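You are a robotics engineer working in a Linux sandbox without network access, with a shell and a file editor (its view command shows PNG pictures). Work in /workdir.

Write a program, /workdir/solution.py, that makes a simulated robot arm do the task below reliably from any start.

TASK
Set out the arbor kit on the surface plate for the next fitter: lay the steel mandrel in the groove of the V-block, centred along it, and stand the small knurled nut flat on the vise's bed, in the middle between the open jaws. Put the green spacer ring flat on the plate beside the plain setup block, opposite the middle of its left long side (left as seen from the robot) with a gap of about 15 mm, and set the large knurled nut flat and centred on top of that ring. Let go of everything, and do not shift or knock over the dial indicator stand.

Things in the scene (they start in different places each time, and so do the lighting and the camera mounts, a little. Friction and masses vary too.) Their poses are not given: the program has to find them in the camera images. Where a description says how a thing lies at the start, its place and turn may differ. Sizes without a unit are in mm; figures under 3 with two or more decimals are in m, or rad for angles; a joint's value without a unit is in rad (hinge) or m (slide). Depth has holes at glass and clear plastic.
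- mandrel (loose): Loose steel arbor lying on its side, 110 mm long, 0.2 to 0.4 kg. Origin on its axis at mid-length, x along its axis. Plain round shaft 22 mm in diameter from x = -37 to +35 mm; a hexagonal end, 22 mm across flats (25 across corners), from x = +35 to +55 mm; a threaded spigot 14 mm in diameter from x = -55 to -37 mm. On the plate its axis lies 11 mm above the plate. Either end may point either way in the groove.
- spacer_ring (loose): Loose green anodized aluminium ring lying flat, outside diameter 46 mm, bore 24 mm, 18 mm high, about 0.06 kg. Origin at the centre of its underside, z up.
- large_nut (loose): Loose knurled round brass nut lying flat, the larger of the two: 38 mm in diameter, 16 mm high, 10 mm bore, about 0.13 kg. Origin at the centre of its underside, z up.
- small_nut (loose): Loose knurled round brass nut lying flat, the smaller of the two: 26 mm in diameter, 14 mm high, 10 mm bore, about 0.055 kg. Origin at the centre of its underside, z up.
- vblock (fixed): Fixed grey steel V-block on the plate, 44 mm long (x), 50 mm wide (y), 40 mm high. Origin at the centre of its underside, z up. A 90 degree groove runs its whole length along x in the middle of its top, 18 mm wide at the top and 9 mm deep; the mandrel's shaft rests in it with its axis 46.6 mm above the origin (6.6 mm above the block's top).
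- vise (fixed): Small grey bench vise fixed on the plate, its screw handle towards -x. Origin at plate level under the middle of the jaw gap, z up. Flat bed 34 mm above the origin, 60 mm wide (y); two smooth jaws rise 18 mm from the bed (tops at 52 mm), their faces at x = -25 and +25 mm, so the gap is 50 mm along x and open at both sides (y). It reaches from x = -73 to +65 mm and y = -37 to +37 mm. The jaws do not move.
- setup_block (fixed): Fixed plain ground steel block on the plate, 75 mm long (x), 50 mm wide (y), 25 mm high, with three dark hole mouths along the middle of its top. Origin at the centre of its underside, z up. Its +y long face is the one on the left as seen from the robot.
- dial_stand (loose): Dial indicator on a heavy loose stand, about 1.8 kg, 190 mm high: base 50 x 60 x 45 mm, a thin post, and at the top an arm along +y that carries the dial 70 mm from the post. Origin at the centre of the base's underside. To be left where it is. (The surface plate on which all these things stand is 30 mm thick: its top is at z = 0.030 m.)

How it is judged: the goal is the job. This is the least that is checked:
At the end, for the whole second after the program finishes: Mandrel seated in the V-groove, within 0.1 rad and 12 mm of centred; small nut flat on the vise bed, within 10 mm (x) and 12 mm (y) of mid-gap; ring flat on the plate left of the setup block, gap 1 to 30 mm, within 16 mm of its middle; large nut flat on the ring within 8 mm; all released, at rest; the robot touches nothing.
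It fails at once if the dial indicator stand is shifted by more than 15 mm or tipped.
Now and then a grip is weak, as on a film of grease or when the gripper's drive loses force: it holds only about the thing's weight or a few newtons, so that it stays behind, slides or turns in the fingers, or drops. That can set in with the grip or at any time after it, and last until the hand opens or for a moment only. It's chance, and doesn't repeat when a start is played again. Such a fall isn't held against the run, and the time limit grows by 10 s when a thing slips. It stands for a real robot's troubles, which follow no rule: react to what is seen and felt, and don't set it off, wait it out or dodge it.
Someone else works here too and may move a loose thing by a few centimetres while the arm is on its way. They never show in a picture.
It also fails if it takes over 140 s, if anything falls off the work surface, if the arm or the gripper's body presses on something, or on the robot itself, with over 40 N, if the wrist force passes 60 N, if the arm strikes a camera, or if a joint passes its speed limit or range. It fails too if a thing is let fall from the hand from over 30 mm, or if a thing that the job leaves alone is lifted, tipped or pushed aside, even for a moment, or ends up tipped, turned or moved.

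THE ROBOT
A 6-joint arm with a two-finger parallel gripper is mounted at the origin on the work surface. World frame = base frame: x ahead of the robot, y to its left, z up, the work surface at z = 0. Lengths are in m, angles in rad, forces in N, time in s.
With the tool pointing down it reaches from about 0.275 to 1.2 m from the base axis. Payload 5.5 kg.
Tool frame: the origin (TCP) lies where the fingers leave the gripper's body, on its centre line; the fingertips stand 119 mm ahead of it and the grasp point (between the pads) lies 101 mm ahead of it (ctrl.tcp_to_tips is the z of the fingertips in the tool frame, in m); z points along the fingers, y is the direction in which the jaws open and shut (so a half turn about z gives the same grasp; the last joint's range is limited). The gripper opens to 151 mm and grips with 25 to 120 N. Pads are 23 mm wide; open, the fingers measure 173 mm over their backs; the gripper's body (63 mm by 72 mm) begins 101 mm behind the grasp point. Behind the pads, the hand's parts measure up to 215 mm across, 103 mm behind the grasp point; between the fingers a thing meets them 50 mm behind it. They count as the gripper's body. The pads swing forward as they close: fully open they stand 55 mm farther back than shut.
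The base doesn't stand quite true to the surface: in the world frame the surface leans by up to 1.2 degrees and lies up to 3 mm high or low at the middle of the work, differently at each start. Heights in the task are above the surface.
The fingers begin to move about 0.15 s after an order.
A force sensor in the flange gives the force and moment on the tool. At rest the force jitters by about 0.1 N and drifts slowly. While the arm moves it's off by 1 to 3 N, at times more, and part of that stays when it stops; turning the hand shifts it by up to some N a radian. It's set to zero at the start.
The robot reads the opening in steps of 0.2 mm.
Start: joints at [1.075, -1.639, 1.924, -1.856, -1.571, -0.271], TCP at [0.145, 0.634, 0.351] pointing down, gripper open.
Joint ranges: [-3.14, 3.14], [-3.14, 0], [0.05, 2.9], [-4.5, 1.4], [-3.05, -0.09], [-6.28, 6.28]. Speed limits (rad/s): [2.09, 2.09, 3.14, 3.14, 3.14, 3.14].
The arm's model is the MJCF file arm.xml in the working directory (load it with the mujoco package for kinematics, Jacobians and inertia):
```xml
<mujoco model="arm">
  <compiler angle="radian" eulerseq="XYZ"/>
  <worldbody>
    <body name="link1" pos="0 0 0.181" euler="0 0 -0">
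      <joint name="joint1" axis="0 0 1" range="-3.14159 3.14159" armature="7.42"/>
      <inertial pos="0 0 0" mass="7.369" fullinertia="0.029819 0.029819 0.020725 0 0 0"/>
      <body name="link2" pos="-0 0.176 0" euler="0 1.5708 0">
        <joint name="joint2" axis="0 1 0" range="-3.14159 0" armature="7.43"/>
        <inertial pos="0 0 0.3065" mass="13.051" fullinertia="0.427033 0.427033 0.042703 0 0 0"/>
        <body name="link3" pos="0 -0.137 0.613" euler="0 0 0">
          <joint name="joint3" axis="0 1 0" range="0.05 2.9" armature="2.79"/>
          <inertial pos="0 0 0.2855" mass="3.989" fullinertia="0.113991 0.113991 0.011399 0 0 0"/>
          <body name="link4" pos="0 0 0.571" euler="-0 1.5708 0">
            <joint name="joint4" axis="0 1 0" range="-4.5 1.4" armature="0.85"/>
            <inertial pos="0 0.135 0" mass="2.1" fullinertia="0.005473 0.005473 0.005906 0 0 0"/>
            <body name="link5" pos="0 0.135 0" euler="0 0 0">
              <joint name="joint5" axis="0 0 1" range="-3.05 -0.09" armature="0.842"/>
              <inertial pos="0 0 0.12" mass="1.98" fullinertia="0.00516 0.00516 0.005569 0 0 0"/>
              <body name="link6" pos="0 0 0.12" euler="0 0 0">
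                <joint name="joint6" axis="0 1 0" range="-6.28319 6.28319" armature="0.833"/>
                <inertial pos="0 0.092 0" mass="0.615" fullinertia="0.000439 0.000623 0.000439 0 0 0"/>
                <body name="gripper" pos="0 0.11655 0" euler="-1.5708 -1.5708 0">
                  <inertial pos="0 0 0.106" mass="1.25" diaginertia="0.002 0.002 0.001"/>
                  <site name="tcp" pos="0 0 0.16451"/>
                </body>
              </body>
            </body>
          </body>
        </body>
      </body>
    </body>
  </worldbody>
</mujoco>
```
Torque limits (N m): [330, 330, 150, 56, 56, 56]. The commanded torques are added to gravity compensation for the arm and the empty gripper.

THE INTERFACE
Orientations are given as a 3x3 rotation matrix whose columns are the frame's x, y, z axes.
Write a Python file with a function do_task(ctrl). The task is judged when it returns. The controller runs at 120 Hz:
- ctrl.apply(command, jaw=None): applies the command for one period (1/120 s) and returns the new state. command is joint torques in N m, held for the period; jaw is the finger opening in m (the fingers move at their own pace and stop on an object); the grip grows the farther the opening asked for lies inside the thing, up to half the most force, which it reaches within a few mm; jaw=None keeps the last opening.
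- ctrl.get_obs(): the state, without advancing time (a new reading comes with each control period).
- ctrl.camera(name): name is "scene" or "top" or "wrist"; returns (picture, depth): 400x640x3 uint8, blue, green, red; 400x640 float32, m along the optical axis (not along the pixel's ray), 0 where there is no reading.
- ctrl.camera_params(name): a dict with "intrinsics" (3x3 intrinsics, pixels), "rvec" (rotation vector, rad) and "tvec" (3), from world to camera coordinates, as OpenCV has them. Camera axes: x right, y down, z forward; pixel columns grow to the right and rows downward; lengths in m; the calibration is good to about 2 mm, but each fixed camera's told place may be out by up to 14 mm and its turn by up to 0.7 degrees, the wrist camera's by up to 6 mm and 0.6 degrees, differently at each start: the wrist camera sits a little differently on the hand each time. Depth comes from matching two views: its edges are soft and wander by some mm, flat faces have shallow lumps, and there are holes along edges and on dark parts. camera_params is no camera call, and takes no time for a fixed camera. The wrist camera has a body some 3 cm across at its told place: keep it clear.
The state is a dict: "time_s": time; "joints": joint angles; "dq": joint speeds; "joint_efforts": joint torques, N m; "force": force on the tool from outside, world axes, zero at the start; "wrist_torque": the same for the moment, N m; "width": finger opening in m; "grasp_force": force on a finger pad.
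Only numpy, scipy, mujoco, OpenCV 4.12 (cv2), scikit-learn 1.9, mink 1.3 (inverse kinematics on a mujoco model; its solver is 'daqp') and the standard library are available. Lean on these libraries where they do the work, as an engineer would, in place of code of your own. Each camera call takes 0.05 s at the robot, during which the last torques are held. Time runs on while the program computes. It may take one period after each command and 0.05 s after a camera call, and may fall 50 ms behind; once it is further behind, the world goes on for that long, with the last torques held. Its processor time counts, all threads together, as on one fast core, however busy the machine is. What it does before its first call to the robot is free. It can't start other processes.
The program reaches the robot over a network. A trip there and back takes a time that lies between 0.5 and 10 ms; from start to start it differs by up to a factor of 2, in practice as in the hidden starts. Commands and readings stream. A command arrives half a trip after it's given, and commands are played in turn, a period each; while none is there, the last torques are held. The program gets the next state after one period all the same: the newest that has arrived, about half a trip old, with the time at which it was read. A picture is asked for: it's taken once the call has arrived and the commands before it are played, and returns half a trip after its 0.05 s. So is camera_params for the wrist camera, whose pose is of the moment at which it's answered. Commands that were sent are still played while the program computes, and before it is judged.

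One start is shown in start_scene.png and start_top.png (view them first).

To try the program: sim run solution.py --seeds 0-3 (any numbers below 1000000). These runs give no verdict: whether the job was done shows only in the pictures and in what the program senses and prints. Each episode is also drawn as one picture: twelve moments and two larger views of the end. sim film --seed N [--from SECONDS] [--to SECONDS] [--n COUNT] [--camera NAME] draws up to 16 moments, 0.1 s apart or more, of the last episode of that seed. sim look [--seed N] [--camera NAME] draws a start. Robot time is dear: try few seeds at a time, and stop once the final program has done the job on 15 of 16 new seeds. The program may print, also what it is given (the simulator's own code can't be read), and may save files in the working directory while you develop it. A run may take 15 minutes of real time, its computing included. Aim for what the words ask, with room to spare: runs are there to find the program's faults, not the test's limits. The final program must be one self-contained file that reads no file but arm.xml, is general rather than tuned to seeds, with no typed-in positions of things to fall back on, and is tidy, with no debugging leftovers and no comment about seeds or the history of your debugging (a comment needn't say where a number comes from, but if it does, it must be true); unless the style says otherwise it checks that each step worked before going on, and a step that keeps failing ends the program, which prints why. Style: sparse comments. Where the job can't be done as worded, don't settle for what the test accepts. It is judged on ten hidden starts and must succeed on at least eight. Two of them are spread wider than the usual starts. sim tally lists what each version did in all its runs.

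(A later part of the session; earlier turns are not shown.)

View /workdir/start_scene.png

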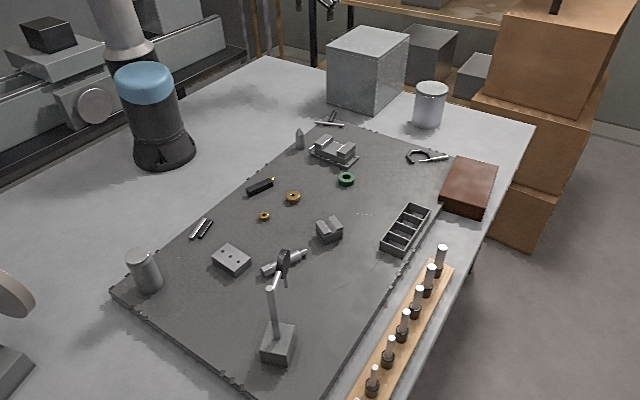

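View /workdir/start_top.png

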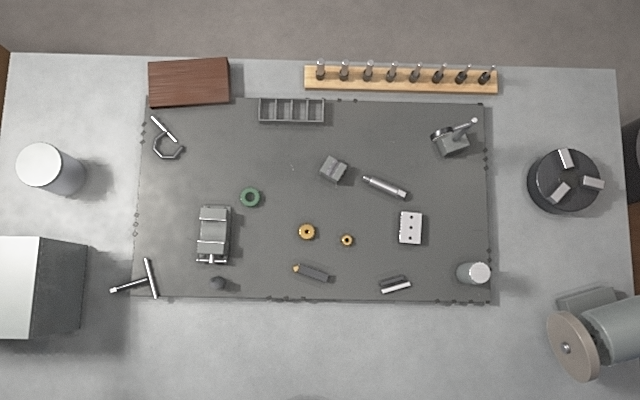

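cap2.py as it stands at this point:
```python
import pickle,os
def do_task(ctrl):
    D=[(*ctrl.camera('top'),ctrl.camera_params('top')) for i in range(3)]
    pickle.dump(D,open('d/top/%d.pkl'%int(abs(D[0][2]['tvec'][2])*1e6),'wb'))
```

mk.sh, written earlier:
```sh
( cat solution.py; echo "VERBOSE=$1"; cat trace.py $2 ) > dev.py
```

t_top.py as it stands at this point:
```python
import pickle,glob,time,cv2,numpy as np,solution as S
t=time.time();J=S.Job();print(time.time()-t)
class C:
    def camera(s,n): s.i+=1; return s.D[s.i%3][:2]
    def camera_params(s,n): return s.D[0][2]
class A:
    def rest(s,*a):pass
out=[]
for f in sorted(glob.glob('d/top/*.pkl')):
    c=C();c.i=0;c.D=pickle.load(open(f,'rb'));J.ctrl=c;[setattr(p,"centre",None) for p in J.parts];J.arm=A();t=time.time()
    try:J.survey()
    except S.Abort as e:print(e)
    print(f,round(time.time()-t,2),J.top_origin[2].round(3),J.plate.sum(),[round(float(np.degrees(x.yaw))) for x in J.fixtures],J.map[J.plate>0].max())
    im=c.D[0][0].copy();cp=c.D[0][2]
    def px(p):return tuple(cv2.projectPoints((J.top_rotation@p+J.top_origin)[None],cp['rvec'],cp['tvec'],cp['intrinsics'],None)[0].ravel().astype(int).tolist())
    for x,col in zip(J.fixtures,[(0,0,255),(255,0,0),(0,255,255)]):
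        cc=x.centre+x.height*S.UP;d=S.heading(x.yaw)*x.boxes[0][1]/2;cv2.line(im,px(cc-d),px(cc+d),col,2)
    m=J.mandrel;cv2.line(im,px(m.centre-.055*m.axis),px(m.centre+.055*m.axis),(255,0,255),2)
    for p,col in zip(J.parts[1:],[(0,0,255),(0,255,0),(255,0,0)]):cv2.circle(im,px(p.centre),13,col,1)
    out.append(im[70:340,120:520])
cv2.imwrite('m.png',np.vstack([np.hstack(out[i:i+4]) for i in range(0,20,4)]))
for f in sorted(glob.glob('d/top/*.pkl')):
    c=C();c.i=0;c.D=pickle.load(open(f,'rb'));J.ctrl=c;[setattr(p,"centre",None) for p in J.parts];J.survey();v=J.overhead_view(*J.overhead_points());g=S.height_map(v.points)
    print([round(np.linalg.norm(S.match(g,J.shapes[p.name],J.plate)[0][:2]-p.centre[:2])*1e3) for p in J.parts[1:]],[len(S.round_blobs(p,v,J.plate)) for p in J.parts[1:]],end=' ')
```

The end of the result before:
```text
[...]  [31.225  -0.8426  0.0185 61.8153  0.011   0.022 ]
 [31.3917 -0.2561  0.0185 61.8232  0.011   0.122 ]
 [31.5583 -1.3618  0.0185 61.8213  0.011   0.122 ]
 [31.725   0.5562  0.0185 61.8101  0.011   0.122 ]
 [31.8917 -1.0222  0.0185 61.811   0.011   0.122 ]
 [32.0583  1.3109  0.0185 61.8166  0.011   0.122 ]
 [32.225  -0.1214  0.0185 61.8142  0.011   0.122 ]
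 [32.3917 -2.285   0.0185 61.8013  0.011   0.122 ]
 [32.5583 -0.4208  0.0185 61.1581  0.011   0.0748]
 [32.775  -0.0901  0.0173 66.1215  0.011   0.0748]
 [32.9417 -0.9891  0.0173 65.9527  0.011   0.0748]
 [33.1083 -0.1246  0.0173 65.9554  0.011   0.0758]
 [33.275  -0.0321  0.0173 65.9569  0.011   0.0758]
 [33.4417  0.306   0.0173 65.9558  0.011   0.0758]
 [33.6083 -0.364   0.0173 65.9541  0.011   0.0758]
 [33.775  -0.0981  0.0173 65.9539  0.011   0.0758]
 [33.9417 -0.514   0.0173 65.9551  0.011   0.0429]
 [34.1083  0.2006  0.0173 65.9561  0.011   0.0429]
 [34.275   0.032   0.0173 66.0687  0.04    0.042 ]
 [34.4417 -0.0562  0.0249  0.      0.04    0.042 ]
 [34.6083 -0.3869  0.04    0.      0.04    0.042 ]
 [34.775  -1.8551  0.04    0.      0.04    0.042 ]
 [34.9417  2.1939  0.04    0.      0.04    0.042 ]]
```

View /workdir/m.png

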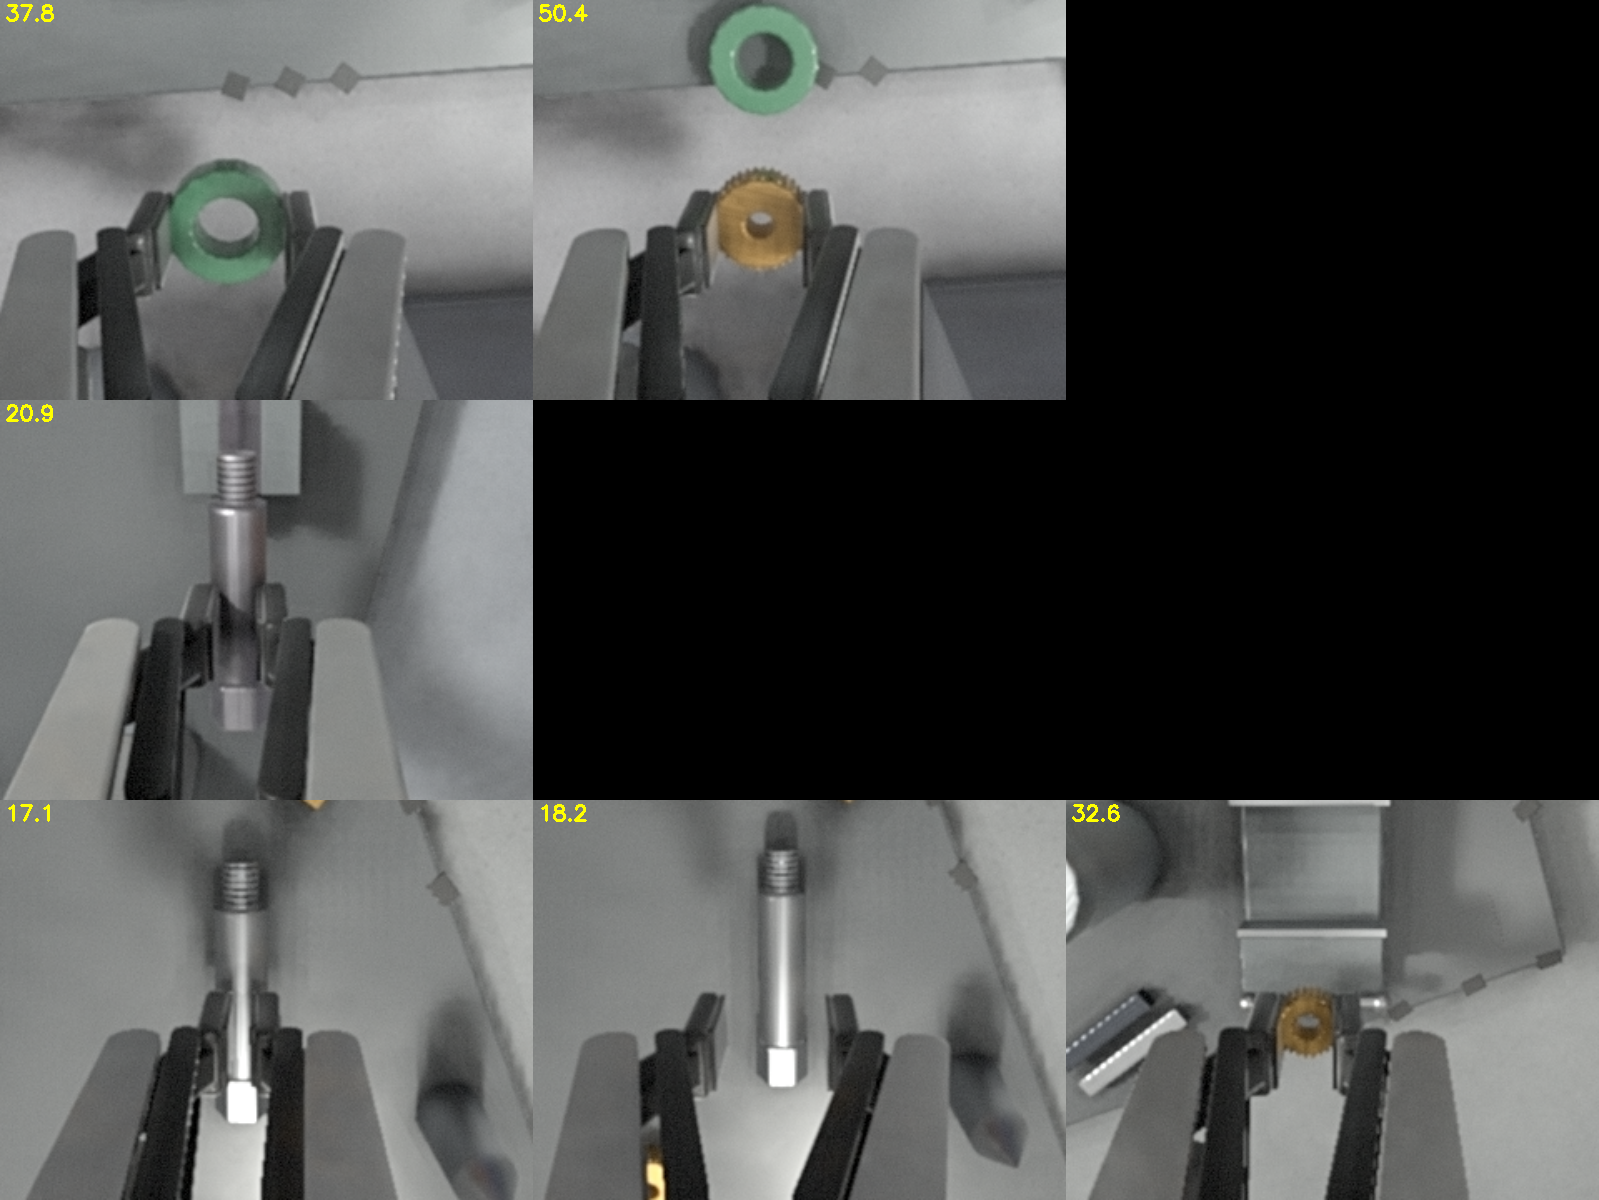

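```bash
cd /workdir; sim tally | tail -12; cat > t_e.py <<'E'
exec(open('t_top.py').read().split('out=[]')[0])
for f in sorted(glob.glob('d/top/*.pkl')):
    c=C();c.i=0;c.D=pickle.load(open(f,'rb'));J.ctrl=c;[setattr(p,"centre",None) for p in J.parts];J.arm=A();J.survey()
    g=J.goal(J.ring)[0];i,j=S.cells(g[None]);row=np.median(J.map[i[0]-10:i[0]+10],axis=0);k=np.flatnonzero(abs(row)<.008);k=k[k<620]
    e=S.MAP_ORIGIN[1]+(k[[0,-1]]+[0,1])*S.CELL
    print(f,J.block.centre.round(3),round(np.degrees(J.block.yaw)),'edges',e.round(3),'ring centre inside by',round((e[1]-g[1])*1e3))
E
python t_e.py
```

View /workdir/pics/film_30_1.png

```text
version 1, cap0.py: 1 runs, on seeds 0; peak wrist force 0 N, highest fall 0 mm, largest shift of a thing to be left alone 0 mm
version 2, cap1.py: 1 runs, on seeds 0; peak wrist force 10 N, highest fall 0 mm, largest shift of a thing to be left alone 0 mm
version 3, cap2.py: 20 runs, on seeds 1-20; peak wrist force 0 N, highest fall 0 mm, largest shift of a thing to be left alone 0 mm
version 4, dev.py: 1 runs, on seeds 0; peak wrist force 12 N, highest fall 0 mm, largest shift of a thing to be left alone 0 mm
version 5, dev.py: 1 runs, on seeds 0; peak wrist force 15 N, highest fall 0 mm, largest shift of a thing to be left alone 0 mm
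version 6, dev.py: 6 runs, on seeds 1-6; peak wrist force 15 N, highest fall 0 mm, largest shift of a thing to be left alone 0 mm
The program as it stands hasn't run.
0.5452039241790771
d/top/1107112.pkl [0.597 0.229 0.   ] 168 edges [-0.712  0.43 ] ring centre inside by 139
d/top/1121335.pkl [0.565 0.393 0.   ] 6 edges [-0.666  0.438] ring centre inside by -18
d/top/1124543.pkl [ 0.465 -0.347  0.   ] 168 edges [-0.432  0.43 ] ring centre inside by 715
d/top/1125008.pkl [0.593 0.333 0.   ] 0 edges [-0.68   0.442] ring centre inside by 46
d/top/1135336.pkl [ 0.601 -0.251  0.   ] 6 edges [-0.698  0.438] ring centre inside by 626
d/top/1137006.pkl [ 0.621 -0.067  0.   ] 0 edges [-0.536  0.434] ring centre inside by 438
d/top/1139463.pkl [ 0.409 -0.307  0.   ] 0 edges [-0.422  0.444] ring centre inside by 688
d/top/1140274.pkl [0.557 0.309 0.   ] 6 edges [-0.682  0.422] ring centre inside by 50
d/top/1141329.pkl [0.601 0.321 0.   ] 162 edges [-0.712  0.436] ring centre inside by 55
d/top/1141670.pkl [0.513 0.373 0.   ] 0 edges [-0.414  0.448] ring centre inside by 12
d/top/1142879.pkl [ 0.489 -0.347  0.   ] 0 edges [-0.434  0.43 ] ring centre inside by 714
d/top/1143143.pkl [ 0.549 -0.103  0.   ] 168 edges [-0.66   0.432] ring centre inside by 473
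d/top/1144777.pkl [0.473 0.321 0.   ] 168 edges [-0.422  0.444] ring centre inside by 61
d/top/1145243.pkl [ 0.401 -0.347  0.   ] 12 edges [-0.436  0.424] ring centre inside by 709
d/top/1145467.pkl [ 0.585 -0.295  0.   ] 12 edges [-0.682  0.434] ring centre inside by 667
d/top/1145991.pkl [0.485 0.185 0.   ] 0 edges [-0.44   0.424] ring centre inside by 176
d/top/1146145.pkl [ 0.513 -0.363  0.   ] 168 edges [-0.44  0.42] ring centre inside by 721
d/top/1155297.pkl [ 0.529 -0.271  0.   ] 168 edges [-0.44   0.418] ring centre inside by 627
d/top/1155748.pkl [0.637 0.289 0.   ] 12 edges [-0.706  0.44 ] ring centre inside by 89
d/top/1171653.pkl [0.581 0.385 0.   ] 174 edges [-0.706  0.432] ring centre inside by -16
```

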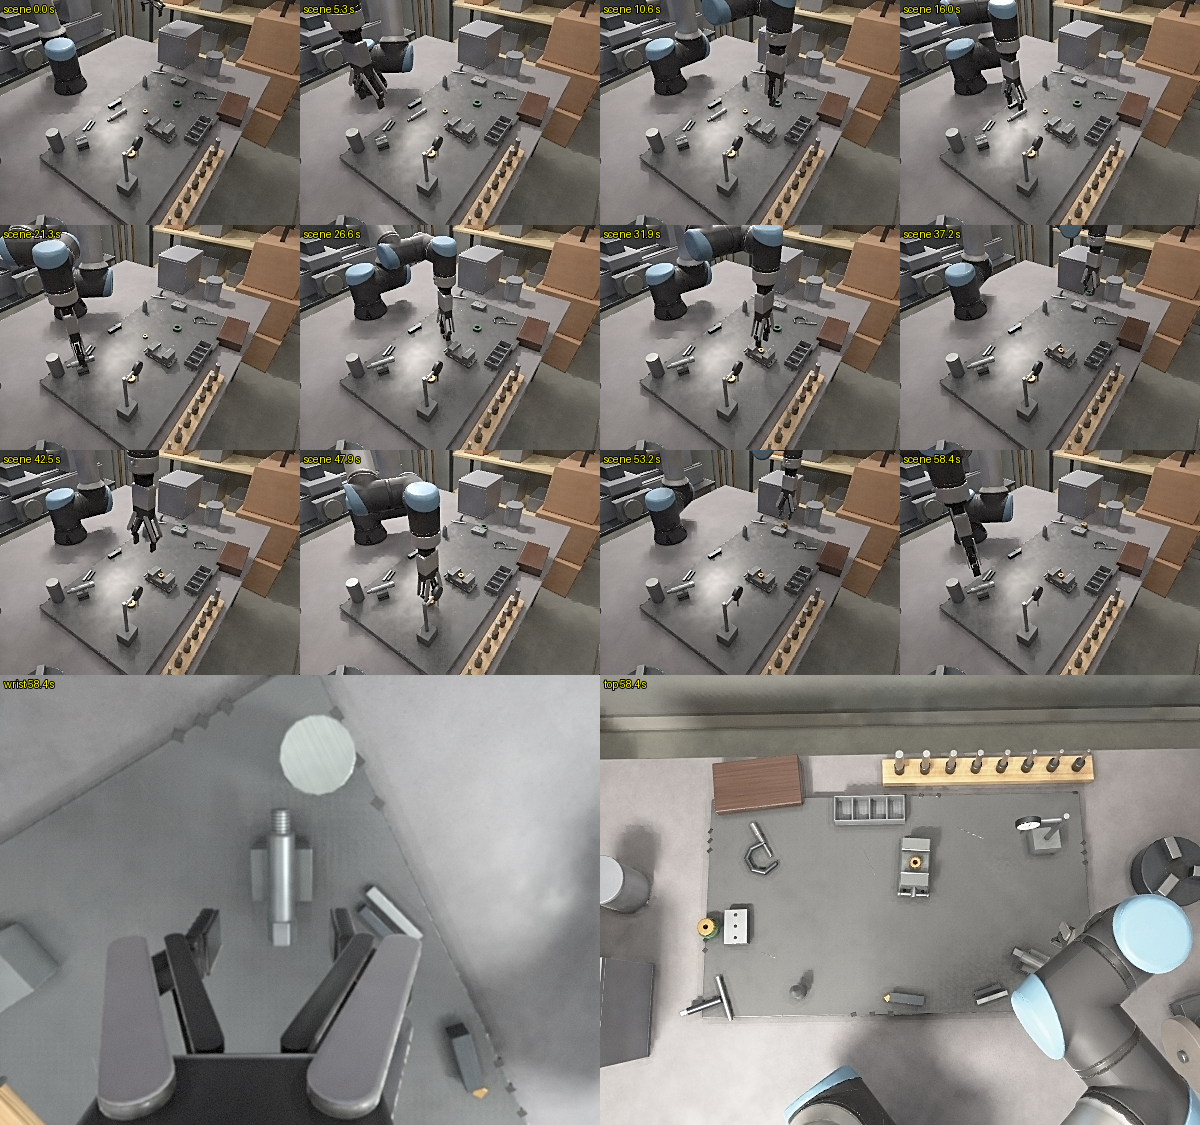

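```bash
cd /workdir; ls -tr d/top | cat -n | grep -E "1121335|1171653|1141670|1143143|1145991|1145243"; cat > probe.py <<'E'

def do_task(ctrl):
    J=Job();J.ctrl,J.arm=ctrl,Arm(ctrl);J.survey();J.calibrate();g=J.goal(J.ring)[0];left=unit((g-J.block.centre)*[1,1,0])
    J.travel(np.r_[g[:2]-[0.085,0],.08,0,0]);v=J.look();cv2.imwrite('edge.png',PICS[-1][1][0])
    d=v.points-J.block.centre;a=d@left;b=d@np.cross(UP,left)
    for o in(-.03,0,.03):
        k=(abs(b-o)<.005)&(abs(d[:,2])<.004)&(a<.15)&(a>0);print('edge from block face',o,np.percentile(a[k],99)-.025)
    J.travel(np.r_[g[:2]+left[:2]*.012,.04,0,0]);J.lower(np.r_[g[:2]+left[:2]*.012,.005,0,0]);print('contact',J.arm.touch_down(.02))
E
sh mk.sh 0 probe.py
```

```text
     1	1141670.pkl
     2	1145991.pkl
     4	1143143.pkl
     6	1145243.pkl
    10	1171653.pkl
    12	1121335.pkl
```

```bash
cd /workdir; for s in 9 10 11 12 13 14; do f=$(sim look --seed $s --camera top | cut -d' ' -f2); python -c "
import cv2,pickle,numpy as np
a=cv2.imread('$f').astype(float)
print($s,[round(abs(a-pickle.load(open(f'd/top/{t}.pkl','rb'))[0][0]).mean(),1) for t in(1171653,1121335)])"; done
```

```text
9 [np.float64(31.6), np.float64(39.6)]
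10 [np.float64(0.0), np.float64(39.7)]
11 [np.float64(34.0), np.float64(36.7)]
12 [np.float64(39.7), np.float64(0.0)]
13 [np.float64(29.8), np.float64(40.9)]
14 [np.float64(34.8), np.float64(25.0)]
```

```bash
cd /workdir; sim run dev.py --seeds 10; cp edge.png a.png; sim run dev.py --seeds 12; python -c "
import cv2,numpy as np;cv2.imwrite('m.png',np.hstack([cv2.imread('a.png'),cv2.imread('edge.png')]))"
```

View /workdir/m.png

```text
seed 10: ran (19.74 s, 1.43 s of it while the program computed)
  peaks (forces smoothed over 0.04 s; joint_speed as a share of its limit): {'wrist_N': 4.79, 'joint_speed': 0.74}
  printed:
    edge from block face -0.03 0.024968774982965722
    edge from block face 0 0.02217423482128294
    edge from block face 0.03 0.019619028726663663
    contact None
seed 10 drawn, picture: /workdir/pics/film_31_10.png
1 run
seed 12: ran (19.61 s, 0.68 s of it while the program computed)
  peaks (forces smoothed over 0.04 s; joint_speed as a share of its limit): {'wrist_N': 4.27, 'joint_speed': 0.75}
  printed:
    edge from block face -0.03 0.019590247097141036
    edge from block face 0 0.02006223187753075
    edge from block face 0.03 0.02189068148245729
    contact None
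seed 12 drawn, picture: /workdir/pics/film_32_12.png
1 run
```

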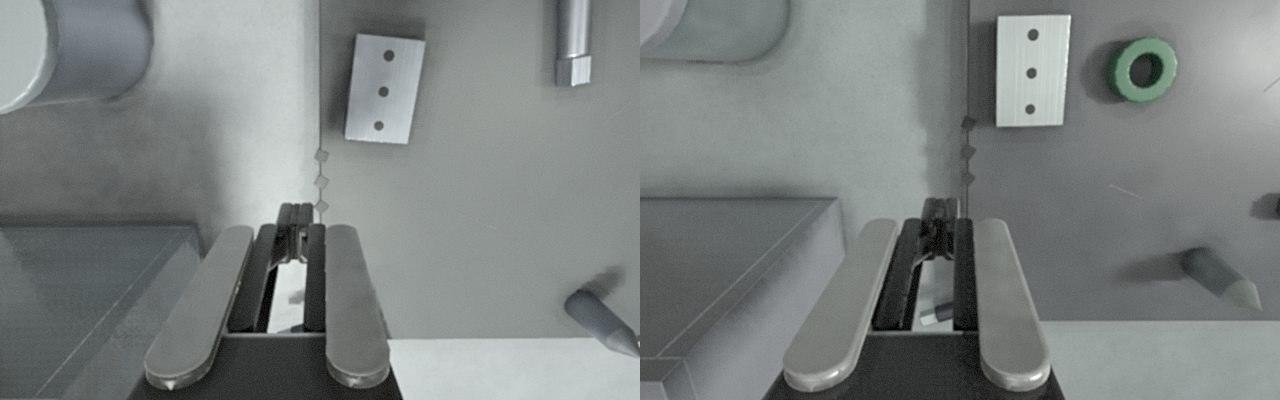

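```bash
cd /workdir; sim run cap2.py --seeds 21-60 | tail -1; cat > t_f.py <<'E'
exec(open('t_top.py').read().split('out=[]')[0])
import os
out=[]
for f in sorted(glob.glob('d/top/*.pkl'),key=os.path.getmtime):
    c=C();c.i=0;c.D=pickle.load(open(f,'rb'));J.ctrl=c;[setattr(p,"centre",None) for p in J.parts];J.arm=A();J.arm.pose=np.zeros(5);J.survey()
    g=J.goal(J.ring)[0];i,j=S.cells(g[None]);row=np.median(J.map[i[0]-10:i[0]+10],axis=0);k=np.flatnonzero(abs(row)<.008);k=k[k<620]
    e=S.MAP_ORIGIN[1]+(k[-1]+1)*S.CELL;ob=J.obstacles(g);ob=ob[ob[:,2]>.008]
    gap=np.linalg.norm(ob[:,:2]-g[:2],axis=1).min()-.023;o=[]
    for p in J.parts:
        pose,w=J.plan_grasp(p);ob=J.obstacles(p.centre)
        o.append(None if pose is None else round(S.clearance(ob,pose,S.hand_boxes(w))*1e3))
    r=[]
    for p in J.parts[:3]:
        J.held=p;J.held_centre=np.array([0,0,-p.grip_depth]);J.held_axis=S.heading(0) if p.is_bar else S.UP
        pose,w=J.plan_release();r.append(None if pose is None else round(S.clearance(J.obstacles(pose[:3]),pose,S.hand_boxes(w))*1e3))
    J.held=None;b=J.blocker(J.ring)
    print(len(out)+1,f[6:-4],'edge',round((e-g[1])*1e3),'ringgap',round(gap*1e3),'grasp',o,'rel',r,b and b.name)
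    im=c.D[0][0].copy();cp=c.D[0][2]
    def px(p):return tuple(cv2.projectPoints((J.top_rotation@p+J.top_origin)[None],cp['rvec'],cp['tvec'],cp['intrinsics'],None)[0].ravel().astype(int).tolist())
    for x,col in zip(J.fixtures,[(0,0,255),(255,0,0),(0,255,255)]):
        cc=x.centre+x.height*S.UP;d=S.heading(x.yaw)*x.boxes[0][1]/2;cv2.line(im,px(cc-d),px(cc+d),col,2)
    m=J.mandrel;cv2.line(im,px(m.centre-.055*m.axis),px(m.centre+.055*m.axis),(255,0,255),2);cv2.circle(im,px(g),10,(255,255,255),1)
    for p,col in zip(J.parts[1:],[(0,0,255),(0,255,0),(255,0,0)]):cv2.circle(im,px(p.centre),13,col,1)
    out.append(cv2.putText(im[80:330,120:520].copy(),str(len(out)+1),(180,20),0,.6,(0,255,255),2))
cv2.imwrite('m.png',np.vstack([np.hstack(out[i:i+5]) for i in range(20,60,5)]))
E
OMP_NUM_THREADS=1 python t_f.py
```

View /workdir/m.png

```text
40 run
0.47264552116394043
1 1141670 edge 12 ringgap 14 grasp [23, 5, 108, 18] rel [43, 5, 19] None
2 1145991 edge 176 ringgap 12 grasp [43, 63, 53, 23] rel [44, 8, 23] None
3 1137006 edge 438 ringgap 10 grasp [109, 86, 33, 20] rel [95, 9, 21] None
4 1143143 edge 473 ringgap 11 grasp [23, 29, 8, 17] rel [1000, 7, 21] None
5 1124543 edge 715 ringgap 10 grasp [53, 16, 84, 28] rel [1000, 6, 19] None
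6 1145243 edge 709 ringgap 13 grasp [99, 39, 32, 18] rel [1000, 9, 19] None
7 1107112 edge 139 ringgap 9 grasp [14, 33, 36, 33] rel [1000, 8, 15] None
8 1146145 edge 721 ringgap 13 grasp [10, 15, 42, 24] rel [123, 5, 23] None
9 1141329 edge 55 ringgap 6 grasp [46, 73, 21, 44] rel [1000, 8, 14] None
10 1171653 edge -16 ringgap 8 grasp [1000, 34, 35, 21] rel [58, 6, 17] None
11 1142879 edge 714 ringgap 12 grasp [61, 7, 38, 27] rel [61, 4, 21] None
12 1121335 edge -18 ringgap 10 grasp [44, 54, 16, 39] rel [1000, 5, 17] None
13 1155748 edge 89 ringgap 10 grasp [22, 29, 44, 31] rel [1000, 5, 11] None
14 1140274 edge 50 ringgap 12 grasp [80, 27, 19, 26] rel [1000, 8, 18] None
15 1144777 edge 61 ringgap 10 grasp [45, 17, 49, 38] rel [146, 5, 19] None
16 1145467 edge 667 ringgap 11 grasp [142, 20, 58, 29] rel [135, 5, 20] None
17 1139463 edge 688 ringgap 12 grasp [73, 16, 15, 19] rel [136, 7, 4] None
18 1125008 edge 46 ringgap 10 grasp [112, 14, 23, 20] rel [13, 7, 17] None
19 1135336 edge 626 ringgap 12 grasp [26, 42, 28, 20] rel [1000, 7, 16] None
20 1155297 edge 627 ringgap 12 grasp [81, 22, 29, 33] rel [130, 7, 21] None
21 1158636 edge 288 ringgap 14 grasp [64, 30, 39, 21] rel [1000, 5, 16] None
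22 1138920 edge 538 ringgap 12 grasp [77, 18, 20, 16] rel [1000, 6, 16] large nut
23 1125834 edge 396 ringgap 12 grasp [37, 37, 30, 23] rel [75, 6, 21] None
24 1116586 edge 723 ringgap 12 grasp [25, 29, 37, 45] rel [1000, 8, 16] None
25 1157983 edge 54 ringgap 11 grasp [76, 28, 20, 20] rel [39, 7, 17] None
26 1142307 edge -13 ringgap 9 grasp [83, 18, 24, 35] rel [66, 4, 16] None
27 1158684 edge 47 ringgap 9 grasp [65, 33, 17, 18] rel [1000, 6, 9] None
28 1146123 edge 439 ringgap 13 grasp [97, None, 18, 23] rel [97, 6, 22] None
29 1120348 edge 460 ringgap 14 grasp [55, 11, 17, 16] rel [119, 7, 19] None
30 1120927 edge 227 ringgap 11 grasp [1000, 15, 34, 16] rel [110, 4, 17] None
31 1098778 edge 548 ringgap 12 grasp [21, 43, 18, 24] rel [1000, 7, 19] None
32 1137770 edge 656 ringgap 11 grasp [18, 17, 19, 45] rel [143, 5, 16] small nut
33 1143806 edge -17 ringgap 7 grasp [99, 56, 18, 31] rel [1000, 8, 13] None
34 1143349 edge 684 ringgap 12 grasp [31, 18, 30, 86] rel [35, 6, 19] None
35 1146454 edge 452 ringgap 11 grasp [25, 12, 20, 45] rel [42, 9, 6] None
36 1126055 edge 635 ringgap 13 grasp [59, 44, 29, 20] rel [1000, 8, 21] large nut
37 1129670 edge 607 ringgap 15 grasp [50, 28, 18, 18] rel [31, 6, 23] None
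38 1144193 edge 468 ringgap 14 grasp [51, 82, 21, 24] rel [41, 8, 18] None
39 1113167 edge 318 ringgap 14 grasp [26, 30, 23, 21] rel [114, 6, 20] None
40 1135133 edge 447 ringgap 9 grasp [100, 105, 19, None] rel [40, 8, 5] None
41 1124831 edge 659 ringgap 8 grasp [20, 17, 52, 27] rel [119, 9, 5] None
42 1127270 edge 365 ringgap 13 grasp [86, 21, 38, 16] rel [130, 8, 22] None
43 1137404 edge 373 ringgap 15 grasp [124, 19, 24, 19] rel [148, 7, 17] None
44 1118260 edge 406 ringgap 12 grasp [18, 36, 18, 38] rel [78, 8, 17] None
45 1121856 edge -21 ringgap 11 grasp [14, 12, 47, 21] rel [1000, 8, 17] None
46 1140191 edge 422 ringgap 10 grasp [37, 12, 29, 52] rel [77, 9, 21] None
47 1136708 edge 88 ringgap 12 grasp [71, 24, 16, 93] rel [70, 6, 18] None
48 1118446 edge 529 ringgap 12 grasp [56, 21, None, 19] rel [41, 8, 20] None
49 1128438 edge 406 ringgap 15 grasp [30, 16, 46, 126] rel [44, 7, 20] None
50 1140251 edge 673 ringgap 12 grasp [26, 24, 20, 32] rel [46, 5, 7] None
51 1123699 edge 44 ringgap 12 grasp [23, 19, 27, 17] rel [1000, 8, 17] None
52 1139143 edge 62 ringgap 8 grasp [28, 21, 24, 20] rel [27, 6, 3] None
53 1145956 edge 634 ringgap 10 grasp [30, 18, 20, 23] rel [1000, 7, 19] None
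54 1156798 edge 396 ringgap 11 grasp [33, 22, 79, 41] rel [53, 8, 16] None
55 1169550 edge 534 ringgap 12 grasp [65, 24, 28, 42] rel [1000, 6, 16] None
56 1161763 edge 30 ringgap 13 grasp [38, 23, 17, 20] rel [137, 5, 19] None
57 1119763 edge 269 ringgap 8 grasp [126, 18, 18, 18] rel [127, None, 17] None
58 1112134 edge 764 ringgap 12 grasp [47, 23, 53, 71] rel [131, 5, 21] None
59 1117962 edge 288 ringgap 12 grasp [1000, 16, 29, 21] rel [20, 4, 17] large nut
60 1147365 edge 339 ringgap 9 grasp [10, 38, 19, 22] rel [66, 6, 20] None
```

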